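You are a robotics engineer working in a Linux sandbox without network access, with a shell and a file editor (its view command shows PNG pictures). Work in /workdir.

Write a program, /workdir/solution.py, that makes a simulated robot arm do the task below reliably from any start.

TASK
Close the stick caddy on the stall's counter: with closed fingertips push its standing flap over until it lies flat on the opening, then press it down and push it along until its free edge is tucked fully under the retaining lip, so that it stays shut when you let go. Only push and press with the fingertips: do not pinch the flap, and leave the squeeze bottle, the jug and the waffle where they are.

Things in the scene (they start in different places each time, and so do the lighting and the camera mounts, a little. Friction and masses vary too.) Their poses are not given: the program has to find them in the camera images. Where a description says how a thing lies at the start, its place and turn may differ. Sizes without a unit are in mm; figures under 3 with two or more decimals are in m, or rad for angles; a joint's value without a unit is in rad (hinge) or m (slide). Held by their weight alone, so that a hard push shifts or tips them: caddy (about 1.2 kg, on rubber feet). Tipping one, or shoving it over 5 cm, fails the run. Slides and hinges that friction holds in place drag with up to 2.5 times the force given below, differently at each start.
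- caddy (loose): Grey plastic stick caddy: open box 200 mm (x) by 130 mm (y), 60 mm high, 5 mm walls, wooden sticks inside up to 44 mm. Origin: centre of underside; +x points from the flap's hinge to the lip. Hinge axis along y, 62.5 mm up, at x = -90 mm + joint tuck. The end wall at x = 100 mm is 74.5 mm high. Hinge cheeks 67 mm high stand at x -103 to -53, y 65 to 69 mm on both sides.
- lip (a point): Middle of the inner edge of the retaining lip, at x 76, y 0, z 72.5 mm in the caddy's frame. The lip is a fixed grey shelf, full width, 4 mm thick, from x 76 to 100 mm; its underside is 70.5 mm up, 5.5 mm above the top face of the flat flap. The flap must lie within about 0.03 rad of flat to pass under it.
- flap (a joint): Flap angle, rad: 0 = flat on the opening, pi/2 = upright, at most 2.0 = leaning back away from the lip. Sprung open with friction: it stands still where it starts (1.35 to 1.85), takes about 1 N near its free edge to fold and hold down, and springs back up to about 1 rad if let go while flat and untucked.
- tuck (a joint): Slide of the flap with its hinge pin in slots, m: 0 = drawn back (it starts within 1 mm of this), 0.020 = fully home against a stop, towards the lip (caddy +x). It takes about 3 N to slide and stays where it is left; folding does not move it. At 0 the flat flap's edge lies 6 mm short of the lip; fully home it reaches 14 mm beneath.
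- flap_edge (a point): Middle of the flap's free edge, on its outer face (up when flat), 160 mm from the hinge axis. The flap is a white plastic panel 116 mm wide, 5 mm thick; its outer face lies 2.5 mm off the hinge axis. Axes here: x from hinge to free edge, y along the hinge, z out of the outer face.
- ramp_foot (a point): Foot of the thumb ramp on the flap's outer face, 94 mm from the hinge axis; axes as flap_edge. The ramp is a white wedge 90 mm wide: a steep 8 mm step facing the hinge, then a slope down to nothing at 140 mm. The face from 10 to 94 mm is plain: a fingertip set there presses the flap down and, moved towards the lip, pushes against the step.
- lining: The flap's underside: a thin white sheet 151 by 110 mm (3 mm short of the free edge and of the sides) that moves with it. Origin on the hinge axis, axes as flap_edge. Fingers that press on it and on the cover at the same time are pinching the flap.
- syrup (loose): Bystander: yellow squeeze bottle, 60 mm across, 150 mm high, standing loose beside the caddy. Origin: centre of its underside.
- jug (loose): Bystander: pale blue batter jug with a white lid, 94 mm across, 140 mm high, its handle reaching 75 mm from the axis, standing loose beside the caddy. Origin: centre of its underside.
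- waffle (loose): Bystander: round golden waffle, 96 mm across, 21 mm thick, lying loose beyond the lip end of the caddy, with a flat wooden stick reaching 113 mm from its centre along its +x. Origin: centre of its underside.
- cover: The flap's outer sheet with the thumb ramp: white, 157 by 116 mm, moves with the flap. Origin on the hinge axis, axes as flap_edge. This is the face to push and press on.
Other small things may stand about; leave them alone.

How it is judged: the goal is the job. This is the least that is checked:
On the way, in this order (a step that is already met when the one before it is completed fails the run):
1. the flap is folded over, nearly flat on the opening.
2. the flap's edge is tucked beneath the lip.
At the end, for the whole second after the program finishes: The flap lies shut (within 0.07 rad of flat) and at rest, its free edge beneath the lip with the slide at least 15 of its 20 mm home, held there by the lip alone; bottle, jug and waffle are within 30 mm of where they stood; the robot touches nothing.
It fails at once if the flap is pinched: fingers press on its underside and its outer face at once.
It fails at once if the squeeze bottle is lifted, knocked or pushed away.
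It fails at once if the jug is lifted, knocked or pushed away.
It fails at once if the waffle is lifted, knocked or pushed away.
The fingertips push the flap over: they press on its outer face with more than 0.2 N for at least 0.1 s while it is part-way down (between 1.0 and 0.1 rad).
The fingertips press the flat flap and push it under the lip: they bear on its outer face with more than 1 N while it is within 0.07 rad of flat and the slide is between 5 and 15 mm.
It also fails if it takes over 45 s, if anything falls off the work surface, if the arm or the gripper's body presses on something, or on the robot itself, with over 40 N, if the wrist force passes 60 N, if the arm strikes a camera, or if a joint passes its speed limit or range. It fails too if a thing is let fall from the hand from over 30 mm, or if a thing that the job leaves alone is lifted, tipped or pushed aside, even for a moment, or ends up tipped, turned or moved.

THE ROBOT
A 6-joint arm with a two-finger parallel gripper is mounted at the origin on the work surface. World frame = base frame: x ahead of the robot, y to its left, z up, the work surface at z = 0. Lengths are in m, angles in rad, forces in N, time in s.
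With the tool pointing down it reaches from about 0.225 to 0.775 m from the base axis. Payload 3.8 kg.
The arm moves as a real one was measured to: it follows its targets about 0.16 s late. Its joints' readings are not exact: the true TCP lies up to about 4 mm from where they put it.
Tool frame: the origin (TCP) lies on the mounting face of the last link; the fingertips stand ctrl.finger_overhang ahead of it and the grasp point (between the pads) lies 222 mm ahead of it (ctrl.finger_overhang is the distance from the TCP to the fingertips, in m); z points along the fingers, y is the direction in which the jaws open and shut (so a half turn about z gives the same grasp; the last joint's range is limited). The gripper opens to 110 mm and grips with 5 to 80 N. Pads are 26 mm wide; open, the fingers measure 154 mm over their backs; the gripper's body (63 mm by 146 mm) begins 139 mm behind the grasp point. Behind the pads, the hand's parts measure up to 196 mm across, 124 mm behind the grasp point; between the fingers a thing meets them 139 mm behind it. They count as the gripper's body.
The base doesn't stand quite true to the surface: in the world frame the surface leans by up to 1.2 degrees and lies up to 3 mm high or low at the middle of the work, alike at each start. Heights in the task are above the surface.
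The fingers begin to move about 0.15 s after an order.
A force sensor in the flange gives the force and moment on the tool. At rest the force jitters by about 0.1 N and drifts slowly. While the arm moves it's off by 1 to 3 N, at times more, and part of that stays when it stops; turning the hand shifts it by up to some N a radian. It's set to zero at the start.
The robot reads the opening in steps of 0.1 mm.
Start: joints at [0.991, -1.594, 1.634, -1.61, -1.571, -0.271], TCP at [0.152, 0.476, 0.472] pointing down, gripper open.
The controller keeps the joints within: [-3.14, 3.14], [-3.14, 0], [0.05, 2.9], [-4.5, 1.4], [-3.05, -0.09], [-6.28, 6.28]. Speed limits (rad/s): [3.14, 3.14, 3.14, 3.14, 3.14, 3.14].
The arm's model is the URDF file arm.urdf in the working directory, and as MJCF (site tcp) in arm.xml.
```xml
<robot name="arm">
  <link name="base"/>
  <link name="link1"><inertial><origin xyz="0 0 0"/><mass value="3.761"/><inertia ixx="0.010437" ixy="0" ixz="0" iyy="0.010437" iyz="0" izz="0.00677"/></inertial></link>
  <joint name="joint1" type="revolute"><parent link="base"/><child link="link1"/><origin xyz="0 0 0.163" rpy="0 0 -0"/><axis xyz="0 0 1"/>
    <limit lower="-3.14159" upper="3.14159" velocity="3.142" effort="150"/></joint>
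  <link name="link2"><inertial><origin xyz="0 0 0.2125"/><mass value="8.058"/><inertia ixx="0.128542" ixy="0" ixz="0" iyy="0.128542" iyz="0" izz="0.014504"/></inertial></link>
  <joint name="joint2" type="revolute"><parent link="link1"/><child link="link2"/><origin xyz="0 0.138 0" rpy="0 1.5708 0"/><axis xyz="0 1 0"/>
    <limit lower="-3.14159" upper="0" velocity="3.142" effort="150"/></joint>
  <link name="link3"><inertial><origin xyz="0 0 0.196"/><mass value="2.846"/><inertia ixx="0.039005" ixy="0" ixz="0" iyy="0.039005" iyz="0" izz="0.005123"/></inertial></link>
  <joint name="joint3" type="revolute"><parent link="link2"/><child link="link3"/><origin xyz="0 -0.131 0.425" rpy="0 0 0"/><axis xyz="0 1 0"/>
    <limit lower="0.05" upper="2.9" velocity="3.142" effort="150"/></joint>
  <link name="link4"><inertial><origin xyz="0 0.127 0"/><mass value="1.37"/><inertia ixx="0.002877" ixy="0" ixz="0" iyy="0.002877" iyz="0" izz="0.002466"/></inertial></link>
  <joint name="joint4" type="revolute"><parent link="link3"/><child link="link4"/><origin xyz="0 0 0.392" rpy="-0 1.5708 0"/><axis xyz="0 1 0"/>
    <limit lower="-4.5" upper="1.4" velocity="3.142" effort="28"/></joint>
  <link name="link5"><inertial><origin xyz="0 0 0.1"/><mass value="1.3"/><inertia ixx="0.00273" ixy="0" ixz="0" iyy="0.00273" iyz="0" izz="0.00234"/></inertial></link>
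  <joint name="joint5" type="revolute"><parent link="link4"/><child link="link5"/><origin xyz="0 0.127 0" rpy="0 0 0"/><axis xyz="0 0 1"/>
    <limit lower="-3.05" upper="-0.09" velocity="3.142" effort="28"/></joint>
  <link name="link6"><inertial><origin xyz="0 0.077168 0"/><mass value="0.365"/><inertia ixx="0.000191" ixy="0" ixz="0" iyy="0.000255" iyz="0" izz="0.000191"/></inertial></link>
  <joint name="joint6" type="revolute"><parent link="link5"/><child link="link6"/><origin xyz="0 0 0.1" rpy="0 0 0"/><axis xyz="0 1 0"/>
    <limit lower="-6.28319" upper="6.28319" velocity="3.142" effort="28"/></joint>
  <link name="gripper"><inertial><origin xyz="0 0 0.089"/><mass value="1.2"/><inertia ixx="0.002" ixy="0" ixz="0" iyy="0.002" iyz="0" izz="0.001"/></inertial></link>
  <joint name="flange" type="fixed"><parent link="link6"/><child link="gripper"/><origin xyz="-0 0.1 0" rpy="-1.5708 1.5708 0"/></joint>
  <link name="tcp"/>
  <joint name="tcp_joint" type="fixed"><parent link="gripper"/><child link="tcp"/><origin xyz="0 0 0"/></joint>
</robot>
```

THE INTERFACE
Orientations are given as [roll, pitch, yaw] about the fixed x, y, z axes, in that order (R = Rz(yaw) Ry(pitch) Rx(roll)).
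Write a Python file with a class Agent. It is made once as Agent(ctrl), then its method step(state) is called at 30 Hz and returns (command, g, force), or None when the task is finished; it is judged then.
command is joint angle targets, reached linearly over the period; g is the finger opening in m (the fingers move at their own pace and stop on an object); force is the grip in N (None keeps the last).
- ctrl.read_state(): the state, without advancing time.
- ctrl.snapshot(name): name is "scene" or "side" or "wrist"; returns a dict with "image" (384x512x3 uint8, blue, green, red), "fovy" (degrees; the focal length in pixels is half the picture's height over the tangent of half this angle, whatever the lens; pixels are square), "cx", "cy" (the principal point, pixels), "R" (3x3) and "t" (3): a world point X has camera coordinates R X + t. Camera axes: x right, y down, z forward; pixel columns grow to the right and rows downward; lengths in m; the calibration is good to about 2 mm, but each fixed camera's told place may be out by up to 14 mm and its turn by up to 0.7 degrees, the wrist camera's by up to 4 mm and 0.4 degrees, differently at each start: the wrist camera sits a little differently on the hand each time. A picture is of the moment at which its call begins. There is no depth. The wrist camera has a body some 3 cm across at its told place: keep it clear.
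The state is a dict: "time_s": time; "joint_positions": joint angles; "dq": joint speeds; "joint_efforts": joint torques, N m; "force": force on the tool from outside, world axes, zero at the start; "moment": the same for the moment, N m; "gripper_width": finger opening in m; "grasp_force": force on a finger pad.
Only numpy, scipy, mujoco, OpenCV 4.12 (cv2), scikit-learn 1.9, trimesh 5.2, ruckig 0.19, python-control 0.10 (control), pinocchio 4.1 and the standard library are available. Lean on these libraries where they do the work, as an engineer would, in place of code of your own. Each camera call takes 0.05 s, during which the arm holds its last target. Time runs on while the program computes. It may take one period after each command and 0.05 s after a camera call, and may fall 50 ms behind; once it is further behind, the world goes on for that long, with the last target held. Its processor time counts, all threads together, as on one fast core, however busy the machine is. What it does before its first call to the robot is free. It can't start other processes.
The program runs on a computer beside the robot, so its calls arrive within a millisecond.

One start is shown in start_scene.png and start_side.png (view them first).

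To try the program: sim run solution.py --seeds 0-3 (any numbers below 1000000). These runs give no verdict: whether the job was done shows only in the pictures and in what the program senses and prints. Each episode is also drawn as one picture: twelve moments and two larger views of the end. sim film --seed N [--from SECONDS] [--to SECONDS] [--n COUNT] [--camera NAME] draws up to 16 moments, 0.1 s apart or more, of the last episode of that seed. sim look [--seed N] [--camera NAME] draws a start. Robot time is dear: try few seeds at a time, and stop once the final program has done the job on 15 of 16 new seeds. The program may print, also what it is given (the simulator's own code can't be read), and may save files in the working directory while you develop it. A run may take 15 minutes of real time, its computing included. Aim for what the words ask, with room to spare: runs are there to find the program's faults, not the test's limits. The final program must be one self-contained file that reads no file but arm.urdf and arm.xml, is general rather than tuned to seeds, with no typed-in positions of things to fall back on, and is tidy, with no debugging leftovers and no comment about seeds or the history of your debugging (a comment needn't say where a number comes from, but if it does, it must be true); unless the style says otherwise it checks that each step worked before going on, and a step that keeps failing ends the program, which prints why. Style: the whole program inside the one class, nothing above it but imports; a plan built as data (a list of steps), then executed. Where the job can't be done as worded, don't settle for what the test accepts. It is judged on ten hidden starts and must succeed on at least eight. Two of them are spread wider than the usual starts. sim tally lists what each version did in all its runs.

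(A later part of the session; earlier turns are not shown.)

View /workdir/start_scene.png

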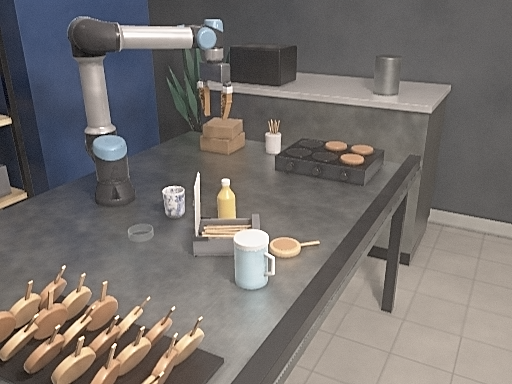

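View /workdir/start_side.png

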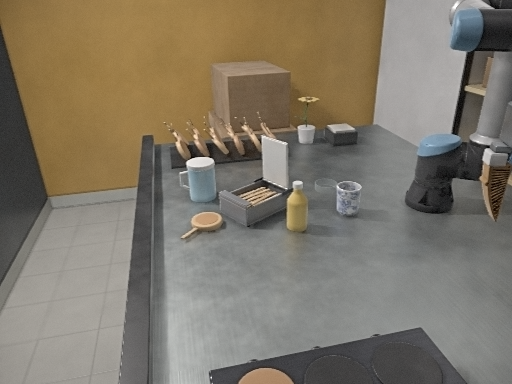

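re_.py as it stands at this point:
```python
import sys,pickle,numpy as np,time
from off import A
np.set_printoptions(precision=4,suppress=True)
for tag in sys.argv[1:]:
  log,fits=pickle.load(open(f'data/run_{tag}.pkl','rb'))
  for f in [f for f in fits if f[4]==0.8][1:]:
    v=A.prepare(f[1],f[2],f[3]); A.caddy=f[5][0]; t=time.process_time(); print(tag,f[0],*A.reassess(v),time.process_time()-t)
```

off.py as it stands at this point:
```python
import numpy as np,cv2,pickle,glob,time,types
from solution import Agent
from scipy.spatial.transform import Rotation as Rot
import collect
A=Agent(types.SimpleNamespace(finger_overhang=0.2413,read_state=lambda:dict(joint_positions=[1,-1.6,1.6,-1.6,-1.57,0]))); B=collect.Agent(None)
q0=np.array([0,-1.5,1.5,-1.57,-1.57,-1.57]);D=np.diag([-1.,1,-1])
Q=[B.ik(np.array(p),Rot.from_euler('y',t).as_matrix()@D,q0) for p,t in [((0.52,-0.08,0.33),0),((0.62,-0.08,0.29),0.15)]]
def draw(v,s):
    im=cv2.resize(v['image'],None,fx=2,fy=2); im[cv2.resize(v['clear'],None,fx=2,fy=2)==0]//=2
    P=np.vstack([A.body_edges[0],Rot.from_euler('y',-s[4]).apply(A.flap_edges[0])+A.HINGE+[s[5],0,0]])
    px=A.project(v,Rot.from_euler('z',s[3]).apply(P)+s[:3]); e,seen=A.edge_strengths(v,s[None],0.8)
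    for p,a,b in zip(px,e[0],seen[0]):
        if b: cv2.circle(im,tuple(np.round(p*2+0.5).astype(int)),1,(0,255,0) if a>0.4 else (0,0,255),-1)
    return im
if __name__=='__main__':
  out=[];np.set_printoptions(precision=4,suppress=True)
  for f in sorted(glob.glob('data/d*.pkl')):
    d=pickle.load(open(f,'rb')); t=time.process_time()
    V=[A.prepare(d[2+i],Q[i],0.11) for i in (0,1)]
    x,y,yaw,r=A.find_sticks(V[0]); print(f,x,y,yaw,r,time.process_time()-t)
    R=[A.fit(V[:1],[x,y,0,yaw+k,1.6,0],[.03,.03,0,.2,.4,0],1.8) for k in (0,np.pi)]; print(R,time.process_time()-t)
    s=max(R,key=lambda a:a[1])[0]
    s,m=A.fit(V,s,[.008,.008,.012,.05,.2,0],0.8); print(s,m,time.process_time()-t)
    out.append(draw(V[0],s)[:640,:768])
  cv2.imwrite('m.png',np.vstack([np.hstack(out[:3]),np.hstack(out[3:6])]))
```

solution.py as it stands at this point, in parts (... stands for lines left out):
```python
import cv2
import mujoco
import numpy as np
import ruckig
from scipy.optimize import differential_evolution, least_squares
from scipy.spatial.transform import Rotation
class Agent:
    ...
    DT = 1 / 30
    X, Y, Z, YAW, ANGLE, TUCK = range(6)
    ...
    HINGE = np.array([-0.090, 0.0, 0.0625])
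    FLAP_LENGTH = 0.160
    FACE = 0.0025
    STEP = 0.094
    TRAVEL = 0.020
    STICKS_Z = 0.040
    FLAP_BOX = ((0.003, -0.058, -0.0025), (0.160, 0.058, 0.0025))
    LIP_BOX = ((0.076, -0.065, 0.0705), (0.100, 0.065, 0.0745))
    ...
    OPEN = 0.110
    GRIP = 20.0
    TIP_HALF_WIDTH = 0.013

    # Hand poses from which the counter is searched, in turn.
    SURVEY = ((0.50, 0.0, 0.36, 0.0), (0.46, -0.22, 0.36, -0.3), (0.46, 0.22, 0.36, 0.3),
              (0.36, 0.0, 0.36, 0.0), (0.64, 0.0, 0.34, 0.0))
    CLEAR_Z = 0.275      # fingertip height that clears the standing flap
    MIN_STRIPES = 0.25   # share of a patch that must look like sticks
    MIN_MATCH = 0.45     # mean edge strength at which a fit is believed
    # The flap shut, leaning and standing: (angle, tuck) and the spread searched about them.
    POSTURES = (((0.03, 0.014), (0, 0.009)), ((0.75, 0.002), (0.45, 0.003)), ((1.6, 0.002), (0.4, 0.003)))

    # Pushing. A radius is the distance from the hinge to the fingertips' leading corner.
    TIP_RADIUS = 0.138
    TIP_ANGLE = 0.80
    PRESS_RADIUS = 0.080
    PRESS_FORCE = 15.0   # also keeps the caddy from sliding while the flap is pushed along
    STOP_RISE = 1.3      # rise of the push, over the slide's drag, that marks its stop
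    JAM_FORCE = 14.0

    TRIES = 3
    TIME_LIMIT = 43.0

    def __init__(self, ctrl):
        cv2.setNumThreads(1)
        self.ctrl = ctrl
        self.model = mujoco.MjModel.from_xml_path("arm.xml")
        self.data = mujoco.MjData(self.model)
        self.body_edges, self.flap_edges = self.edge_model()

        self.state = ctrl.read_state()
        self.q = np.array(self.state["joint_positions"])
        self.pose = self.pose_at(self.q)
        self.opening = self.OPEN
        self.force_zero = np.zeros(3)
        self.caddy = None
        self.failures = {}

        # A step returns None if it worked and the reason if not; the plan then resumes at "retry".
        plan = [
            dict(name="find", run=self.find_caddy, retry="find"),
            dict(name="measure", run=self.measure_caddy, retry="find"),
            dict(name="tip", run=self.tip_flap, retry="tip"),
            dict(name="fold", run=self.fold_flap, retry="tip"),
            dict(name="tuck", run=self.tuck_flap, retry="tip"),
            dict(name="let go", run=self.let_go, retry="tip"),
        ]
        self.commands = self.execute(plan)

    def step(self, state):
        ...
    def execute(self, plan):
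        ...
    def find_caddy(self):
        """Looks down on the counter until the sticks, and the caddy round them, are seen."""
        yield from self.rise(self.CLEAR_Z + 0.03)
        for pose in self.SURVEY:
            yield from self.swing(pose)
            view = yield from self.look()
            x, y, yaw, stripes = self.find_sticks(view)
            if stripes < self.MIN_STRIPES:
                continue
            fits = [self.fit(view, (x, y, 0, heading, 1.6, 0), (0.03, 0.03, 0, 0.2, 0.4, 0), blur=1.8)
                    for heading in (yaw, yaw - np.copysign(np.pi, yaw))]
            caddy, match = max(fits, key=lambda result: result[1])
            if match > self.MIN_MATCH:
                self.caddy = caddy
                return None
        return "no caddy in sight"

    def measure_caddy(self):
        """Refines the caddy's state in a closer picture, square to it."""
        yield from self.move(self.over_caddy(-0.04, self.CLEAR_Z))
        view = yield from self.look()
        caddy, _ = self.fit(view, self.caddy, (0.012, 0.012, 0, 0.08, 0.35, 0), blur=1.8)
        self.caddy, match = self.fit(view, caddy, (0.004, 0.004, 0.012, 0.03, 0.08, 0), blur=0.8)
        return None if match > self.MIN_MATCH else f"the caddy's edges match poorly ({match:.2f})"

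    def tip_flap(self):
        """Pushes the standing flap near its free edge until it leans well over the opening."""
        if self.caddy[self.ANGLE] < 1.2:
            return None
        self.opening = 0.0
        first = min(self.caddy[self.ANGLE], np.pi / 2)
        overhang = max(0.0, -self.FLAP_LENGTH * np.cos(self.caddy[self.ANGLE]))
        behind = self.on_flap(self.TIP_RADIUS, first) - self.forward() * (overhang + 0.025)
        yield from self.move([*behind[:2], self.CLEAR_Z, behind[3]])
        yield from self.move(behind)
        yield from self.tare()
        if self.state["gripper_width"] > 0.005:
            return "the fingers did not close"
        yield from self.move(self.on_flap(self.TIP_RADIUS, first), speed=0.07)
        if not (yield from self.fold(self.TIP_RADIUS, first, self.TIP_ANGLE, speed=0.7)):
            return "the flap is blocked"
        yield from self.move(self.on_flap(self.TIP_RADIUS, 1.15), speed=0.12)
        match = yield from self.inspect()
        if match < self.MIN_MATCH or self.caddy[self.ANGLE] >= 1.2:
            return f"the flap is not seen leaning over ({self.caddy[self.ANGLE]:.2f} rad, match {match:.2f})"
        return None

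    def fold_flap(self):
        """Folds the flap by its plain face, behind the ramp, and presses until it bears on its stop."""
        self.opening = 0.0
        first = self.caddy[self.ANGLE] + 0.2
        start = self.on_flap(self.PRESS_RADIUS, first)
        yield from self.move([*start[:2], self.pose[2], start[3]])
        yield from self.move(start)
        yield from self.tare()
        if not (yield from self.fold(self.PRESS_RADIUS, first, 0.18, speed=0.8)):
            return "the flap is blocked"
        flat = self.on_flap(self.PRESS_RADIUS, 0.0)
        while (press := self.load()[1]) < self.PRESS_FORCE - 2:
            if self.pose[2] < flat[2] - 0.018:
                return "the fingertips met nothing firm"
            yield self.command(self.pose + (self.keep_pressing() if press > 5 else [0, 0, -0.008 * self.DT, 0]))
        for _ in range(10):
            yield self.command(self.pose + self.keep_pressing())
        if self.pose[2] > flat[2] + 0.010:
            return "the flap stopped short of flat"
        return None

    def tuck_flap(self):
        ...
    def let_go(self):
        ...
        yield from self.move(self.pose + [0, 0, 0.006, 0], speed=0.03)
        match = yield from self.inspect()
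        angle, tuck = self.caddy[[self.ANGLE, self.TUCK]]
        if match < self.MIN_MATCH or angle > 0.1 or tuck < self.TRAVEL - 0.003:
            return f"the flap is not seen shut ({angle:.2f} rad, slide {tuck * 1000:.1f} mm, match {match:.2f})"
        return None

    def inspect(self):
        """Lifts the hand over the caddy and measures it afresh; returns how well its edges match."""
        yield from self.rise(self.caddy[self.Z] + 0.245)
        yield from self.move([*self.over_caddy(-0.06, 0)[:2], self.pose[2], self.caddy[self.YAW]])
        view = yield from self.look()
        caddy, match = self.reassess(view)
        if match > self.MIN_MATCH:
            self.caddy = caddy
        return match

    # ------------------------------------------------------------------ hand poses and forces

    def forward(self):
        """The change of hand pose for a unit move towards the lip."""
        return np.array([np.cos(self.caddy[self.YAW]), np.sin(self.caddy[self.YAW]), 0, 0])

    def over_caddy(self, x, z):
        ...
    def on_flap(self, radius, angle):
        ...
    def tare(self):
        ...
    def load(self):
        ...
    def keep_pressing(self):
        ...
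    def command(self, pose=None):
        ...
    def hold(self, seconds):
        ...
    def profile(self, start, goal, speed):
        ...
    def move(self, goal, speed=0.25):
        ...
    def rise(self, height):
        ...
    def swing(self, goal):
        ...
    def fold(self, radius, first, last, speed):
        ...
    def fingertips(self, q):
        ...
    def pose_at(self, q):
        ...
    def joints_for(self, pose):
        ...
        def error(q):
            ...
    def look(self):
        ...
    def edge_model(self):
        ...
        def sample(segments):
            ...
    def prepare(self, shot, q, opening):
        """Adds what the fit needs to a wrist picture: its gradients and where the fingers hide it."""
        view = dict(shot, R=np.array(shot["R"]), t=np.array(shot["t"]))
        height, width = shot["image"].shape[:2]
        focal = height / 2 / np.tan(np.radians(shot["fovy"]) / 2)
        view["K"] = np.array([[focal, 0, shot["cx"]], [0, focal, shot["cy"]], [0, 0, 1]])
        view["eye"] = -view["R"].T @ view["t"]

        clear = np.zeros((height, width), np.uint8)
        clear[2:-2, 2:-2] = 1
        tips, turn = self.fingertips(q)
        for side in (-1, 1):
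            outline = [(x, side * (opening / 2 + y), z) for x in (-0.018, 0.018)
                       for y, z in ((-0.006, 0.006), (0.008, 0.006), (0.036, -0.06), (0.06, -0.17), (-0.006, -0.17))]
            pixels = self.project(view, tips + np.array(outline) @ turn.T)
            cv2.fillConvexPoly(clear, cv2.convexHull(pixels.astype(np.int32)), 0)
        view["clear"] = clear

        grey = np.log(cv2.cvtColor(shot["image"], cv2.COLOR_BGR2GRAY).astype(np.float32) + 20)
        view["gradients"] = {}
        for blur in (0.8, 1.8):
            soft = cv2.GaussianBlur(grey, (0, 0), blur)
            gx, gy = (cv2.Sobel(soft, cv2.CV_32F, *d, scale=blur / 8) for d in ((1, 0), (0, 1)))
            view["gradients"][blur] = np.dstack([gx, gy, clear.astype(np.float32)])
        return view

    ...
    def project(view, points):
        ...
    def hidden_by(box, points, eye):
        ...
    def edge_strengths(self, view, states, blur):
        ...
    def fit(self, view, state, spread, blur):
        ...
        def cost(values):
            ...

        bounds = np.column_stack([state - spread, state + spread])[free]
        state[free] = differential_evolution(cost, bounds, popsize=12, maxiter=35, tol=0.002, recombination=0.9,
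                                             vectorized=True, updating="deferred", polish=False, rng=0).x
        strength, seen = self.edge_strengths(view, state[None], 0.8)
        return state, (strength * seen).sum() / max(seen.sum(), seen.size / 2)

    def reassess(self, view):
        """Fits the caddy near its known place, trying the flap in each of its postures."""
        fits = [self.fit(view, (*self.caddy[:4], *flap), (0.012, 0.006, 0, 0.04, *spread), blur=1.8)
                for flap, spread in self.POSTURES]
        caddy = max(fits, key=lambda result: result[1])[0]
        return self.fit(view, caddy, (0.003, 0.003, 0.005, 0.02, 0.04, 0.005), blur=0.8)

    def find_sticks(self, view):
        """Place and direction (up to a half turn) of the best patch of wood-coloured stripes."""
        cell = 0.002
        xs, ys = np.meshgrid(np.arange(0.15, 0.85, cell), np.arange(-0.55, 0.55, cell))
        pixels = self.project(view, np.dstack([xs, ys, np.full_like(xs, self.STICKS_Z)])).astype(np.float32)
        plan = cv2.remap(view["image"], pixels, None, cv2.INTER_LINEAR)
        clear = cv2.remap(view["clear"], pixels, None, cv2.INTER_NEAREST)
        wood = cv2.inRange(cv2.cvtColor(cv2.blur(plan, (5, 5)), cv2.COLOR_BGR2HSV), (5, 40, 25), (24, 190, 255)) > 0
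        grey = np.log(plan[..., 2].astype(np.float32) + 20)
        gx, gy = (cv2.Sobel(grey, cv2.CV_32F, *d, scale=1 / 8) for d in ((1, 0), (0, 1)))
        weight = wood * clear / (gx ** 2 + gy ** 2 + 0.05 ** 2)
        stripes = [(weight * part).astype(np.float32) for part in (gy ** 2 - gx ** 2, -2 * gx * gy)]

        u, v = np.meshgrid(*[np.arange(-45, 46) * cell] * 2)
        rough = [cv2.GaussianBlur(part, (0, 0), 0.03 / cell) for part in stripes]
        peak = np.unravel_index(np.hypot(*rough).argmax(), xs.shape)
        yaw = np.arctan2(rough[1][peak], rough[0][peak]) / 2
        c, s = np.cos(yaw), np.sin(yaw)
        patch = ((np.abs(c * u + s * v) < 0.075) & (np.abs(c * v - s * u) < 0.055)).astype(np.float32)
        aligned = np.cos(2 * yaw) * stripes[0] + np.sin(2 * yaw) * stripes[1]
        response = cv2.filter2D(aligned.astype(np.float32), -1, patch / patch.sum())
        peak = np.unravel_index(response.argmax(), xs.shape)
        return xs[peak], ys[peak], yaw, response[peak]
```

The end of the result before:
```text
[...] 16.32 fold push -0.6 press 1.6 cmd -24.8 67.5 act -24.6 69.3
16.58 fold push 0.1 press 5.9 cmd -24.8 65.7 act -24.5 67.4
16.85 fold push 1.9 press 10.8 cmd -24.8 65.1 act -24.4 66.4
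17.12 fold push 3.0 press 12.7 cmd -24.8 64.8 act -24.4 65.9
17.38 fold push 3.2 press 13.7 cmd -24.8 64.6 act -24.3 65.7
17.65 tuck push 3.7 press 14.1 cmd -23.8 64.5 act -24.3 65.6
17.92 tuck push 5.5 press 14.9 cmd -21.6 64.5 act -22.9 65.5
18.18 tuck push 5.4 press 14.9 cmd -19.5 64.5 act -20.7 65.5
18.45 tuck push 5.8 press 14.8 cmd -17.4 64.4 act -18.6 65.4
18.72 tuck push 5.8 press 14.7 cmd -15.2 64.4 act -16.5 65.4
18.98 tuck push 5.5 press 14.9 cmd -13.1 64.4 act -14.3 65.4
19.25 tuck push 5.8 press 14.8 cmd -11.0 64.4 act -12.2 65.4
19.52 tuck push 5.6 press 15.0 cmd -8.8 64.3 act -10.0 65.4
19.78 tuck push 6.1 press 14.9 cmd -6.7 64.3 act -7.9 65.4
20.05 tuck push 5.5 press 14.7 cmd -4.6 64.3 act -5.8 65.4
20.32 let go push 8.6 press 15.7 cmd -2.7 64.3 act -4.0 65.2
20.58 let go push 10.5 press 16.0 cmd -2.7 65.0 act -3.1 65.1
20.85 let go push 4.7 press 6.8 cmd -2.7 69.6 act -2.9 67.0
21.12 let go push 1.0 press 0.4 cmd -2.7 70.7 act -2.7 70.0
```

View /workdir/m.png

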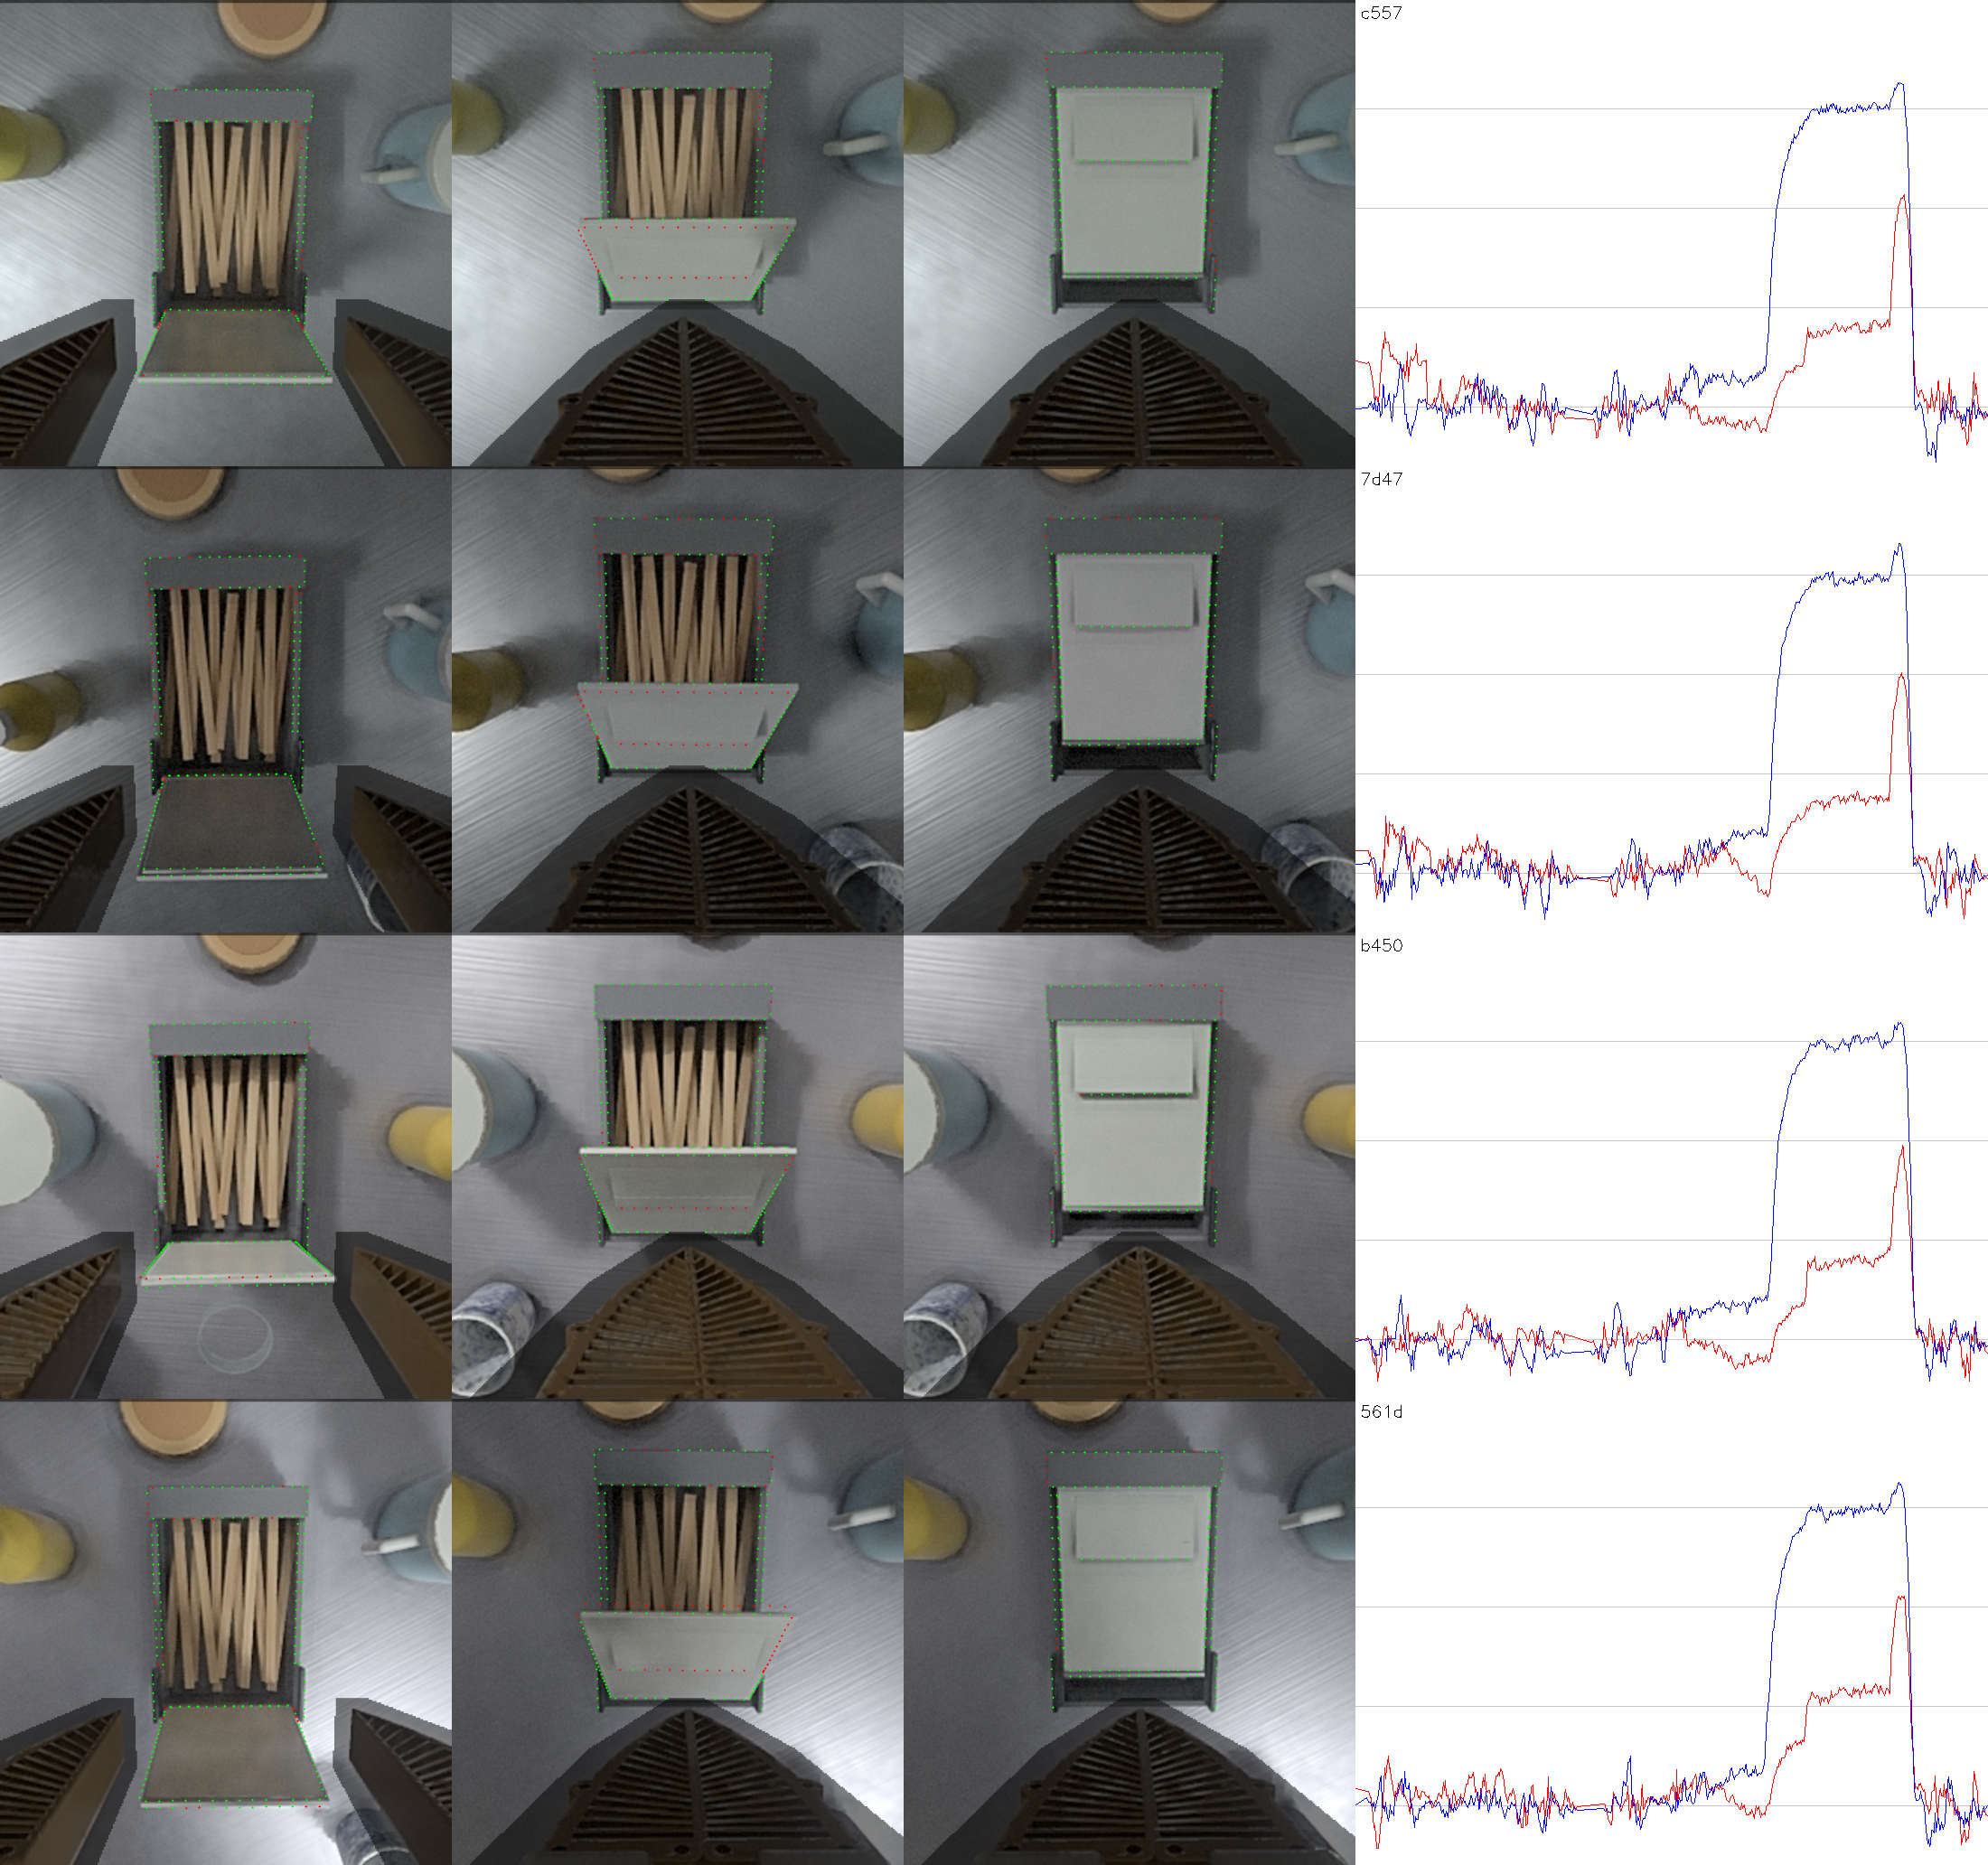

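```bash
cd /workdir; grep ' 1\.8 \[' out.txt | awk '{print $1,$(NF-3),$(NF-2),$(NF-1),$NF}' | paste - - - - - - - - - | cut -c1-400; python - <<'E'
s=open('solution.py').read()
def rep(a,b):
    global s
    assert s.count(a)==1,a
    s=s.replace(a,b)
def between(a,b,new):
    global s
    i=s.index(a);j=s.index(b,i); s=s[:i]+new+s[j:]
between("    MIN_MATCH =","    def __init__",'''    MIN_MATCH = 0.40     # mean edge strength at which a fit is believed
    # Postures of the flap: (angle, tuck) and the spread searched about them.
    SHUT = ((0.03, 0.014), (0, 0.009))
    LEANING = ((0.75, 0.002), (0.45, 0.003))
    STANDING = ((1.6, 0.002), (0.4, 0.003))

    # Pushing. A radius is the distance from the hinge to the fingertips' leading corner.
    TIP_OVERLAP = 0.022  # how far below the standing flap's edge the fingertips reach
    TIP_ANGLE = 0.80
    MAX_LEANING = 1.2    # angle below which the downward fingers can reach the flap's plain face
    PRESS_RADIUS = 0.080
    PRESS_FORCE = 15.0   # also keeps the caddy from sliding while the flap is pushed along
    STOP_RISE = 1.3      # rise of the push, over the slide's drag, that marks its stop
    JAM_FORCE = 14.0

    TRIES = 3
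    LAST_RETRY = 27.0    # a retry begun later could not be finished in time

''')
between("        # A step returns","    def tip_flap",'''        # A step returns None if it worked and the reason if not; "recover" then runs and the plan resumes at "retry".
        plan = [
            dict(name="find", run=self.find_caddy, recover=self.stand_clear, retry="find"),
            dict(name="measure", run=self.measure_caddy, recover=self.stand_clear, retry="find"),
            dict(name="tip", run=self.tip_flap, recover=self.inspect, retry="tip"),
            dict(name="fold", run=self.fold_flap, recover=self.inspect, retry="tip"),
            dict(name="tuck", run=self.tuck_flap, recover=self.inspect, retry="tip"),
            dict(name="let go", run=self.let_go, recover=self.inspect, retry="tip"),
        ]
        self.failures = {step["name"]: 0 for step in plan}
        self.commands = self.execute(plan)

    def step(self, state):
        self.state = state
        return next(self.commands, None)

    def execute(self, plan):
        names = [step["name"] for step in plan]
        index = 0
        while index < len(plan):
            step, name = plan[index], names[index]
            reason = yield from step["run"]()
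            if reason is None:
                index += 1
                continue
            print(f"Step '{name}' failed: {reason}.")
            self.failures[name] += 1
            late = self.state["time_s"] > self.LAST_RETRY
            if late or self.failures[name] == self.TRIES:
                print("Stopped:", "no time to try again." if late else f"it failed {self.TRIES} times.")
                yield from self.stand_clear()
                return
            yield from step["recover"]()
            index = names.index(step["retry"])
        angle, tuck = self.caddy[[self.ANGLE, self.TUCK]]
        print(f"Caddy shut: flap at {angle:.3f} rad, slide {tuck * 1000:.1f} mm home.")

    # ------------------------------------------------------------------ steps

    def find_caddy(self):
        """Looks down on the counter until the sticks, and the caddy round them, are seen."""
        yield from self.stand_clear()
        for pose in self.SURVEY[self.failures["measure"]:]:
            yield from self.swing(pose)
            caddy, match = self.locate((yield from self.look()))
            if match > self.MIN_MATCH:
                self.caddy = caddy
                return None
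        return "no caddy in sight"

    def measure_caddy(self):
        """Locates the caddy again from close above and square to it, until two pictures agree."""
        for _ in range(3):
            yield from self.move(self.over_caddy(-0.04, self.CLEAR_Z))
            view = yield from self.look()
            caddy, match = self.locate(view)
            if match < self.MIN_MATCH:
                return f"the caddy's edges match poorly ({match:.2f})"
            agree = np.all(np.abs(caddy - self.caddy)[:4] < (0.02, 0.02, 0.02, 0.15))
            self.caddy, _ = self.fit(view, caddy, (0.004, 0.004, 0.010, 0.03, 0.08, 0), blur=0.8)
            if agree:
                return None
        return "the pictures disagree about the caddy's place"

''')
rep("        self.failures = {}\n","")
between("    def tip_flap","    def fold_flap",'''    def tip_flap(self):
        """Pushes the standing flap near its free edge until it leans well over the opening."""
        angle = self.caddy[self.ANGLE]
        if angle < self.MAX_LEANING:
            return None
        self.opening = 0.0
        first, lean_back = min(angle, np.pi / 2), max(angle - np.pi / 2, 0.0)
        radius = self.FLAP_LENGTH * np.cos(lean_back) - self.TIP_OVERLAP
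        behind = self.on_flap(radius, first) - self.forward() * (self.FLAP_LENGTH * np.sin(lean_back) + 0.025)
        yield from self.move([*behind[:2], self.pose[2], behind[3]])
        yield from self.move(behind)
        yield from self.tare()
        if self.state["gripper_width"] > 0.005:
            return "the fingers did not close"
        yield from self.move(self.on_flap(radius, first), speed=0.07)
        if not (yield from self.fold(radius, first, self.TIP_ANGLE, speed=0.7)):
            return "the flap is blocked"
        yield from self.move(self.on_flap(radius, 1.15), speed=0.12)
        match = yield from self.inspect((self.LEANING, self.STANDING))
        if match < self.MIN_MATCH or self.caddy[self.ANGLE] >= self.MAX_LEANING:
            return f"the flap is not seen leaning over ({self.caddy[self.ANGLE]:.2f} rad, match {match:.2f})"
        return None

''')
rep("def inspect(self):","def inspect(self, postures=(SHUT, LEANING, STANDING)):")
rep("""        view = yield from self.look()
        caddy, match = self.reassess(view)
""","""        caddy, match = self.reassess((yield from self.look()), postures)
""")
rep("""    # ------------------------------------------------------------------ hand poses""","""    def stand_clear(self):
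        yield from self.rise(self.CLEAR_Z + 0.03)

    # ------------------------------------------------------------------ hand poses""")
rep('''    def reassess(self, view):
        """Fits the caddy near its known place, trying the flap in each of its postures."""''','''    def locate(self, view):
        """Fits the open caddy round the sticks, trying it both ways round; returns its state and match."""
        x, y, yaw, stripes = self.find_sticks(view)
        if stripes < self.MIN_STRIPES:
            return None, 0.0
        fits = [self.fit(view, (x, y, 0, heading, 1.6, 0), (0.03, 0.03, 0, 0.2, 0.4, 0), blur=1.8)
                for heading in (yaw, yaw - np.copysign(np.pi, yaw))]
        return max(fits, key=lambda result: result[1])

    def reassess(self, view, postures):
        """Fits the caddy near its known place, trying the flap in each of the postures."""''')
rep("in self.POSTURES]","in postures]")
rep('"""Place and direction (up to a half turn) of the best patch of wood-coloured stripes."""','"""Place, direction (up to a half turn) and strength of the best patch of wood-coloured stripes."""')
open('solution.py','w').write(s)
E
cat > stress.py <<'E'
import pickle,glob,numpy as np,cv2
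from off import A,Q
np.set_printoptions(precision=3,suppress=True,linewidth=200)
rng=np.random.default_rng(0)
def deg(im,k):
    f=im.astype(float)
    f=[f,f*.45,f*1.8,f*[.85,1,1.15],f*[1.15,1,.85]][k]
    return np.clip(f+rng.normal(0,2*(k>0),f.shape),0,255).astype(np.uint8)
V=[]
for f in sorted(glob.glob('data/d*.pkl')):
    d=pickle.load(open(f,'rb')); V+=[(d[2+i],Q[i],.11) for i in (0,1)]
for f in glob.glob('data/run*.pkl'):
    F=pickle.load(open(f,'rb'))[1]; V+=[F[0][1:4],F[2][1:4]]
for sh,q,w in V:
    r=[]
    for k in range(5):
        v=A.prepare(dict(sh,image=deg(sh['image'],k)),q,w); c,m=A.locate(v); st=A.find_sticks(v)[3]
        if k==0:c0=c
        r.append(f'{st:.2f} '+('none' if c is None else f'm{m:.2f} d{np.linalg.norm((c-c0)[:2])*1e3:.0f} y{(c-c0)[3]:.2f} a{(c-c0)[4]:.2f}'))
    print(c0[[0,1,3,4]],' | '.join(r))
E
OMP_NUM_THREADS=1 python stress.py
```

```text
find 1.3781 0. ] 0.5	find 1.4161 0. ] 0.383	measure 1.5332 0. ] 0.678	tip 0.549 0.03 0.0191] 0.396	tip 0.5512 1.0395 0.0005] 0.536	tip 1.7315 -0.001 ] 0.499	let 0.5527 0.03 0.0196] 0.78	let 1.2 -0.001 ] 0.521	let 0.5603 1.229 0.0004] 0.559
find 1.6661 0. ] 0.623	find 1.4624 0. ] 0.426	measure 1.6593 0. ] 0.672	tip -0.4741 0.03 0.0197] 0.332	tip -0.4818 1.0523 0.0011] 0.445	tip 1.7212 -0.001 ] 0.332	let -0.4776 0.03 0.0197] 0.794	let 0.3012 0.005 ] 0.53	let -0.4704 1.2263 0.0003] 0.565
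find 1.3868 0. ] 0.645	find 1.6263 0. ] 0.364	measure 1.4021 0. ] 0.673	tip 0.03 0.019 ] 0.432	tip 0.1091 1.0388 -0.0003] 0.635	tip 0.1067 1.7673 -0.0009] 0.488	let 0.1114 0.03 0.0198] 0.756	let 0.3009 0.005 ] 0.52	let 0.1084 1.9916 0.0024] 0.648
find 1.6566 0. ] 0.538	find 1.9198 0. ] 0.391	measure 1.6505 0. ] 0.66	tip 0.03 0.005 ] 0.362	tip -0.4907 1.0118 -0.0009] 0.549	tip 1.7753 -0.001 ] 0.473	let -0.4867 0.03 0.0167] 0.731	let -0.4839 1.1998 -0.0009] 0.548	let -0.4861 1.2205 -0.0004] 0.583
[ 0.5   -0.167  0.112  1.431] 0.51 m0.59 d0 y0.00 a0.00 | 0.45 m0.60 d0 y0.00 a-0.02 | 0.41 m0.59 d0 y0.01 a0.00 | 0.53 m0.59 d0 y-0.00 a0.00 | 0.02 none
[ 0.5   -0.167  0.119  1.432] 0.41 m0.63 d0 y0.00 a0.00 | 0.38 m0.60 d0 y-0.00 a0.00 | 0.32 m0.64 d0 y0.00 a-0.00 | 0.46 m0.64 d0 y-0.00 a-0.00 | 0.02 none
[ 0.539  0.038 -0.472  1.665] 0.59 m0.69 d0 y0.00 a0.00 | 0.53 m0.65 d1 y-0.01 a-0.00 | 0.57 m0.69 d1 y-0.00 a-0.01 | 0.60 m0.67 d1 y-0.01 a-0.00 | 0.06 none
[0.546 0.036 2.667 1.871] 0.38 m0.45 d0 y0.00 a0.00 | 0.34 m0.47 d9 y-3.15 a-0.21 | 0.37 m0.46 d9 y-3.15 a-0.16 | 0.39 m0.53 d9 y-3.15 a-0.21 | 0.06 none
[0.498 0.12  0.531 1.805] 0.54 m0.50 d0 y0.00 a0.00 | 0.51 m0.46 d0 y0.00 a-0.42 | 0.43 m0.49 d0 y-0.00 a-0.13 | 0.55 m0.49 d4 y0.05 a-0.35 | 0.01 none
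[0.497 0.117 0.574 1.557] 0.28 m0.49 d0 y0.00 a0.00 | 0.27 m0.47 d0 y-0.00 a-0.00 | 0.19 none | 0.30 m0.49 d0 y0.00 a0.00 | 0.01 none
[ 0.591 -0.088 -0.565  1.762] 0.57 m0.63 d0 y0.00 a0.00 | 0.40 m0.59 d0 y-0.00 a0.00 | 0.58 m0.63 d0 y-0.00 a0.00 | 0.58 m0.63 d0 y0.00 a-0.00 | 0.04 none
[ 0.59  -0.087 -0.561  1.761] 0.54 m0.64 d0 y0.00 a0.00 | 0.39 m0.60 d0 y-0.00 a0.00 | 0.55 m0.65 d0 y-0.00 a0.00 | 0.56 m0.63 d0 y-0.00 a-0.00 | 0.04 none
[ 0.587  0.001 -0.474  1.671] 0.55 m0.60 d0 y0.00 a0.00 | 0.46 m0.56 d0 y0.00 a0.00 | 0.56 m0.61 d0 y0.00 a-0.00 | 0.56 m0.60 d0 y0.00 a-0.00 | 0.01 none
[ 0.584  0.001 -0.488  1.65 ] 0.52 m0.63 d0 y0.00 a0.00 | 0.42 m0.60 d0 y0.00 a-0.00 | 0.53 m0.56 d5 y0.01 a0.04 | 0.54 m0.63 d0 y0.00 a0.00 | 0.02 none
[ 0.522  0.17  -0.234  1.384] 0.55 m0.68 d0 y0.00 a0.00 | 0.50 m0.64 d1 y-0.01 a0.01 | 0.42 m0.58 d0 y-0.01 a-0.00 | 0.55 m0.67 d0 y-0.00 a-0.00 | 0.00 none
[0.526 0.168 2.893 1.952] 0.43 m0.42 d0 y0.00 a0.00 | 0.39 m0.55 d3 y-3.13 a-0.56 | 0.33 m0.41 d2 y-0.02 a0.00 | 0.47 m0.56 d3 y-3.13 a-0.56 | 0.00 none
[0.502 0.117 0.561 1.378] 0.56 m0.50 d0 y0.00 a0.00 | 0.53 m0.48 d0 y0.00 a-0.00 | 0.46 m0.52 d0 y-0.00 a-0.00 | 0.57 m0.50 d0 y0.00 a-0.00 | 0.00 none
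[0.501 0.115 0.556 1.531] 0.57 m0.67 d0 y0.00 a0.00 | 0.53 m0.63 d0 y0.00 a-0.00 | 0.52 m0.66 d0 y-0.00 a-0.00 | 0.57 m0.67 d0 y0.00 a0.00 | 0.00 none
[ 0.499 -0.166  0.1    1.387] 0.54 m0.64 d0 y0.00 a0.00 | 0.49 m0.62 d0 y0.00 a0.00 | 0.45 m0.64 d0 y-0.00 a0.02 | 0.56 m0.65 d0 y-0.00 a0.00 | 0.03 none
[ 0.497 -0.167  0.115  1.401] 0.56 m0.68 d0 y0.00 a0.00 | 0.51 m0.63 d0 y-0.00 a0.02 | 0.40 m0.62 d0 y-0.00 a0.01 | 0.58 m0.68 d0 y-0.00 a-0.00 | 0.02 none
[ 0.592 -0.086 -0.561  1.752] 0.56 m0.58 d0 y0.00 a0.00 | 0.40 m0.54 d0 y-0.00 a0.00 | 0.58 m0.59 d0 y-0.00 a-0.00 | 0.57 m0.59 d0 y0.00 a0.00 | 0.06 none
[ 0.591 -0.087 -0.561  1.764] 0.58 m0.65 d0 y0.00 a0.00 | 0.51 m0.62 d0 y0.00 a0.00 | 0.55 m0.61 d1 y0.00 a0.00 | 0.59 m0.65 d0 y0.00 a0.00 | 0.01 none
[ 0.586  0.001 -0.49   1.657] 0.56 m0.54 d0 y0.00 a0.00 | 0.50 m0.50 d0 y-0.00 a-0.00 | 0.56 m0.54 d0 y-0.00 a0.00 | 0.57 m0.55 d0 y0.00 a-0.00 | 0.01 none
[ 0.586  0.002 -0.479  1.65 ] 0.56 m0.66 d0 y0.00 a0.00 | 0.53 m0.62 d0 y0.00 a0.00 | 0.46 m0.59 d0 y0.00 a-0.00 | 0.57 m0.66 d0 y-0.00 a0.00 | 0.00 none
[ 0.539  0.038 -0.487  1.666] 0.60 m0.62 d0 y0.00 a0.00 | 0.50 m0.56 d0 y-0.00 a0.00 | 0.61 m0.63 d0 y0.00 a0.00 | 0.61 m0.60 d0 y-0.00 a0.00 | 0.09 none
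[ 0.539  0.041 -0.481  1.636] 0.60 m0.64 d0 y0.00 a0.00 | 0.51 m0.62 d1 y0.01 a0.00 | 0.61 m0.67 d1 y0.01 a0.03 | 0.62 m0.65 d0 y0.00 a0.03 | 0.08 none
```

```bash
cd /workdir; python - <<'E'
s=open('solution.py').read()
def rep(a,b):
    global s
    assert s.count(a)==1,a
    s=s.replace(a,b)
def between(a,b,new):
    global s
    i=s.index(a);j=s.index(b,i); s=s[:i]+new+s[j:]
between("    def fit(","    def find_sticks",'''    def evidence(self, view, states, blur):
        """For each state, the summed strength of its visible edges beyond what clutter would give."""
        strength, seen = self.edge_strengths(view, states, blur)
        return ((strength - self.CLUTTER) * seen).sum(1)

    def fit(self, view, state, spread, blur):
        """The state within state +- spread whose edges best match the view."""
        free = np.flatnonzero(spread)
        state, spread = np.array(state, float), np.array(spread)

        def cost(values):
            states = np.tile(state, (values.shape[1], 1))
            states[:, free] = values.T
            return -self.evidence(view, states, blur)

        bounds = np.column_stack([state - spread, state + spread])[free]
        state[free] = differential_evolution(cost, bounds, x0=state[free], popsize=14, maxiter=35, tol=0.002,
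                                             recombination=0.9, vectorized=True, updating="deferred",
                                             polish=False, rng=0).x
        return state

    def best_fit(self, view, guesses):
        """Fits each (state, spread) roughly, then finely; returns the best state and its mean edge strength."""
        rough = (self.fit(view, state, spread, self.ROUGH) for state, spread in guesses)
        fits = np.array([self.fit(view, state, self.FINE_SPREAD, self.FINE) for state in rough])
        best = fits[self.evidence(view, fits, self.FINE).argmax()]
        strength, seen = self.edge_strengths(view, best[None], self.FINE)
        return best, (strength * seen).sum() / max(seen.sum(), seen.size / 2)

    def locate(self, view):
        """Fits the open caddy round the sticks, trying it both ways round; returns its state and match."""
        x, y, yaw, stripes = self.find_sticks(view)
        if stripes < self.MIN_STRIPES:
            return None, 0.0
        return self.best_fit(view, [((x, y, 0, heading, 1.6, 0), (0.025, 0.015, 0, 0.12, 0.4, 0))
                                    for heading in (yaw, yaw - np.copysign(np.pi, yaw))])

    def reassess(self, view, postures):
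        """Fits the caddy near its known place, trying the flap in each of the postures."""
        return self.best_fit(view, [((*self.caddy[:4], *flap), (0.010, 0.004, 0, 0.03, *spread))
                                    for flap, spread in postures])

''')
rep("    # Postures of the flap","""    CLUTTER = 0.25       # edge strength that a wrongly placed edge tends to find
    ROUGH, FINE = 1.8, 0.8  # blur of the picture, in pixels
    FINE_SPREAD = (0.004, 0.004, 0.008, 0.025, 0.05, 0.004)
    # Postures of the flap""")
rep("for blur in (0.8, 1.8):","for blur in (self.ROUGH, self.FINE):")
rep("""            view = yield from self.look()
            caddy, match = self.locate(view)
""","""            caddy, match = self.locate((yield from self.look()))
""")
rep("self.caddy, _ = self.fit(view, caddy, (0.004, 0.004, 0.010, 0.03, 0.08, 0), blur=0.8)","self.caddy = caddy")
rep("""        plan = cv2.remap(view["image"], pixels, None, cv2.INTER_LINEAR)
""","""        cast = np.median(view["image"][view["clear"] > 0], axis=0) + 1  # the counter is grey
        balanced = np.clip(view["image"] * (cast.mean() / cast), 0, 255).astype(np.uint8)
        overhead = cv2.remap(balanced, pixels, None, cv2.INTER_LINEAR)
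""")
rep("""        wood = cv2.inRange(cv2.cvtColor(cv2.blur(plan, (5, 5)), cv2.COLOR_BGR2HSV), (5, 40, 25), (24, 190, 255)) > 0
        grey = np.log(plan[..., 2]""","""        colour = cv2.cvtColor(cv2.blur(overhead, (5, 5)), cv2.COLOR_BGR2HSV)
        wood = cv2.inRange(colour, (5, 35, 20), (26, 190, 255)) > 0
        grey = np.log(overhead[..., 2]""")
open('solution.py','w').write(s)
E
cat > re_.py <<'E'
import sys,pickle,numpy as np,time,glob
from off import A
np.set_printoptions(precision=4,suppress=True,linewidth=200)
ev=A.evidence
def e(v,s,b):
    r=ev(v,s,b)
    if len(s)<4: print('   ',r.round(0),end=' ')
    return r
A.evidence=e
for f in glob.glob('data/run*.pkl'):
  log,fits=pickle.load(open(f,'rb'))
  for f in [f for f in fits if f[4]==0.8][:3]:
    v=A.prepare(f[1],f[2],f[3]); A.caddy=f[5][0]; t=time.process_time()
    r=A.locate(v) if f[0]=='measure' else A.reassess(v,(A.SHUT,A.LEANING,A.STANDING))
    print(f[0],r[0],round(r[1],2),round(time.process_time()-t,2))
E
export OMP_NUM_THREADS=1; python re_.py > a.txt & python stress.py; wait; cat a.txt
```

```text
[ 0.497 -0.168  0.112  1.406] 0.51 m0.67 d0 y0.00 a0.00 | 0.47 m0.64 d0 y-0.00 a-0.00 | 0.41 m0.68 d0 y-0.00 a-0.00 | 0.51 m0.67 d1 y0.01 a-0.00 | 0.50 m0.67 d0 y0.00 a0.00
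[ 0.498 -0.167  0.12   1.416] 0.41 m0.72 d0 y0.00 a0.00 | 0.39 m0.70 d1 y0.01 a-0.00 | 0.33 m0.71 d1 y0.01 a0.02 | 0.41 m0.72 d1 y0.01 a-0.00 | 0.41 m0.72 d1 y0.01 a-0.00
[ 0.538  0.04  -0.472  1.672] 0.59 m0.76 d0 y0.00 a0.00 | 0.55 m0.73 d0 y0.00 a0.00 | 0.56 m0.77 d0 y0.00 a-0.00 | 0.59 m0.76 d0 y-0.00 a0.00 | 0.59 m0.76 d0 y0.00 a0.00
[ 0.537  0.04  -0.485  1.676] 0.38 m0.58 d0 y0.00 a0.00 | 0.36 m0.54 d0 y0.00 a-0.03 | 0.37 m0.60 d0 y0.01 a-0.01 | 0.38 m0.58 d0 y0.00 a-0.00 | 0.38 m0.58 d0 y0.00 a-0.07
[0.498 0.123 0.547 1.578] 0.54 m0.53 d0 y0.00 a0.00 | 0.52 m0.51 d1 y-0.01 a-0.08 | 0.45 m0.54 d4 y0.01 a-0.03 | 0.54 m0.54 d4 y0.01 a-0.11 | 0.54 m0.54 d7 y0.01 a-0.25
[0.499 0.116 0.553 1.546] 0.29 m0.53 d0 y0.00 a0.00 | 0.27 m0.50 d0 y0.00 a-0.03 | 0.21 none | 0.29 m0.54 d2 y-0.01 a-0.01 | 0.28 m0.53 d1 y0.01 a-0.00
[ 0.591 -0.087 -0.555  1.764] 0.58 m0.69 d0 y0.00 a0.00 | 0.47 m0.64 d1 y0.00 a0.00 | 0.59 m0.70 d0 y0.00 a0.00 | 0.58 m0.69 d0 y0.00 a0.00 | 0.57 m0.68 d0 y0.00 a0.00
[ 0.59  -0.087 -0.555  1.774] 0.55 m0.66 d0 y0.00 a0.00 | 0.45 m0.62 d0 y-0.00 a-0.00 | 0.55 m0.68 d0 y0.00 a0.00 | 0.55 m0.66 d0 y-0.00 a0.00 | 0.54 m0.66 d0 y0.00 a0.01
[ 0.586  0.002 -0.475  1.669] 0.55 m0.63 d0 y0.00 a0.00 | 0.50 m0.60 d0 y0.00 a0.00 | 0.56 m0.65 d0 y0.00 a-0.01 | 0.55 m0.64 d0 y-0.00 a0.00 | 0.55 m0.64 d0 y0.00 a-0.01
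[ 0.584  0.002 -0.482  1.669] 0.52 m0.67 d0 y0.00 a0.00 | 0.46 m0.63 d0 y0.00 a-0.00 | 0.53 m0.66 d1 y-0.00 a-0.00 | 0.52 m0.67 d0 y0.00 a0.00 | 0.52 m0.68 d0 y-0.00 a-0.00
[ 0.523  0.169 -0.242  1.387] 0.55 m0.70 d0 y0.00 a0.00 | 0.52 m0.67 d0 y0.00 a-0.00 | 0.47 m0.63 d1 y0.01 a-0.02 | 0.55 m0.70 d0 y0.00 a-0.01 | 0.55 m0.69 d1 y0.01 a0.00
[ 0.523  0.17  -0.243  1.396] 0.43 m0.58 d0 y0.00 a0.00 | 0.41 m0.57 d0 y0.00 a0.00 | 0.38 m0.53 d2 y0.01 a-0.07 | 0.43 m0.58 d0 y0.00 a-0.00 | 0.43 m0.58 d0 y0.00 a-0.00
[0.501 0.117 0.554 1.369] 0.56 m0.62 d0 y0.00 a0.00 | 0.54 m0.59 d0 y0.00 a0.14 | 0.48 m0.63 d0 y0.00 a-0.00 | 0.57 m0.62 d1 y-0.00 a0.17 | 0.56 m0.62 d0 y-0.00 a0.16
[0.501 0.115 0.56  1.529] 0.57 m0.69 d0 y0.00 a0.00 | 0.54 m0.65 d0 y-0.00 a0.00 | 0.52 m0.68 d0 y0.00 a0.00 | 0.57 m0.69 d0 y0.00 a-0.00 | 0.57 m0.69 d0 y0.00 a0.00
[ 0.499 -0.166  0.106  1.408] 0.54 m0.66 d0 y0.00 a0.00 | 0.51 m0.63 d0 y-0.00 a-0.02 | 0.45 m0.67 d0 y-0.00 a-0.02 | 0.55 m0.66 d0 y-0.00 a-0.02 | 0.54 m0.66 d0 y-0.00 a-0.02
[ 0.497 -0.166  0.118  1.396] 0.56 m0.72 d0 y0.00 a0.00 | 0.53 m0.70 d0 y-0.00 a-0.00 | 0.41 m0.68 d0 y-0.00 a0.00 | 0.56 m0.72 d0 y-0.00 a-0.00 | 0.56 m0.73 d0 y-0.00 a0.00
[ 0.591 -0.089 -0.564  1.759] 0.57 m0.63 d0 y0.00 a0.00 | 0.47 m0.59 d0 y-0.00 a0.01 | 0.58 m0.64 d0 y-0.00 a-0.00 | 0.56 m0.63 d0 y-0.00 a0.01 | 0.56 m0.63 d0 y-0.00 a-0.00
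[ 0.592 -0.086 -0.556  1.758] 0.58 m0.68 d0 y0.00 a0.00 | 0.54 m0.65 d0 y0.00 a0.00 | 0.55 m0.68 d1 y0.00 a-0.01 | 0.58 m0.68 d0 y0.00 a-0.01 | 0.58 m0.68 d0 y0.00 a0.00
[ 0.586  0.003 -0.478  1.658] 0.57 m0.64 d0 y0.00 a0.00 | 0.53 m0.59 d0 y-0.00 a0.00 | 0.56 m0.63 d0 y-0.01 a-0.03 | 0.56 m0.63 d0 y-0.00 a0.01 | 0.56 m0.63 d0 y-0.00 a0.00
[ 0.586  0.002 -0.479  1.663] 0.56 m0.68 d0 y0.00 a0.00 | 0.53 m0.64 d0 y0.00 a0.00 | 0.48 m0.65 d0 y-0.00 a-0.02 | 0.56 m0.68 d0 y0.00 a0.00 | 0.56 m0.68 d0 y0.00 a0.00
[ 0.539  0.039 -0.48   1.682] 0.60 m0.70 d0 y0.00 a0.00 | 0.55 m0.65 d0 y0.00 a-0.00 | 0.61 m0.72 d0 y-0.00 a-0.00 | 0.60 m0.70 d1 y0.00 a-0.00 | 0.60 m0.70 d0 y0.00 a0.00
[ 0.539  0.041 -0.471  1.649] 0.60 m0.71 d0 y0.00 a0.00 | 0.55 m0.66 d0 y-0.00 a0.00 | 0.61 m0.72 d0 y0.00 a0.00 | 0.60 m0.71 d0 y0.00 a0.01 | 0.60 m0.71 d0 y-0.00 a0.00
    [86. 46.] measure [ 0.5012  0.1153 -0.0006  0.5602  1.5285 -0.001 ] 0.69 0.82
    [45. 64. 47.] tip [0.5004 0.115  0.0035 0.5578 1.0198 0.0009] 0.6 1.24
    [101.  70.  70.] let go [0.5008 0.1157 0.0015 0.5576 0.0301 0.0193] 0.78 1.17
    [93. 48.] measure [ 0.4974 -0.1664 -0.0051  0.1183  1.3957 -0.0032] 0.72 0.88
    [50. 81. 54.] tip [ 0.4967 -0.1664 -0.0003  0.1142  1.0276 -0.0003] 0.69 1.22
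    [98. 67. 65.] let go [ 0.497  -0.1663 -0.0024  0.1186  0.0614  0.0192] 0.77 1.26
    [91. 43.] measure [ 0.5916 -0.086   0.0012 -0.5558  1.7578 -0.0002] 0.68 0.89
    [53. 73. 55.] tip [ 0.5909 -0.0859  0.0031 -0.5594  1.0147  0.0022] 0.65 1.4
    [104.  64.  73.] let go [ 0.5945 -0.0869 -0.0064 -0.5651  0.0654  0.017 ] 0.8 1.27
    [91. 36.] measure [ 0.5864  0.0022 -0.0026 -0.4786  1.6634  0.0008] 0.68 0.8
    [50. 66. 51.] tip [ 0.5869  0.0024  0.     -0.4886  0.9985 -0.    ] 0.61 1.24
    [105.  68.  64.] let go [ 0.5871  0.0025 -0.0034 -0.4857  0.0167  0.0196] 0.81 1.19
    [96. 41.] measure [ 0.5394  0.0413 -0.0045 -0.4712  1.6493 -0.0012] 0.71 0.92
    [34. 58. 39.] tip [ 0.539   0.0418 -0.0014 -0.4801  1.0287 -0.0008] 0.57 1.44
    [103.  73.  72.] let go [ 0.5389  0.042  -0.0003 -0.4751  0.0142  0.0196] 0.8 1.3
```

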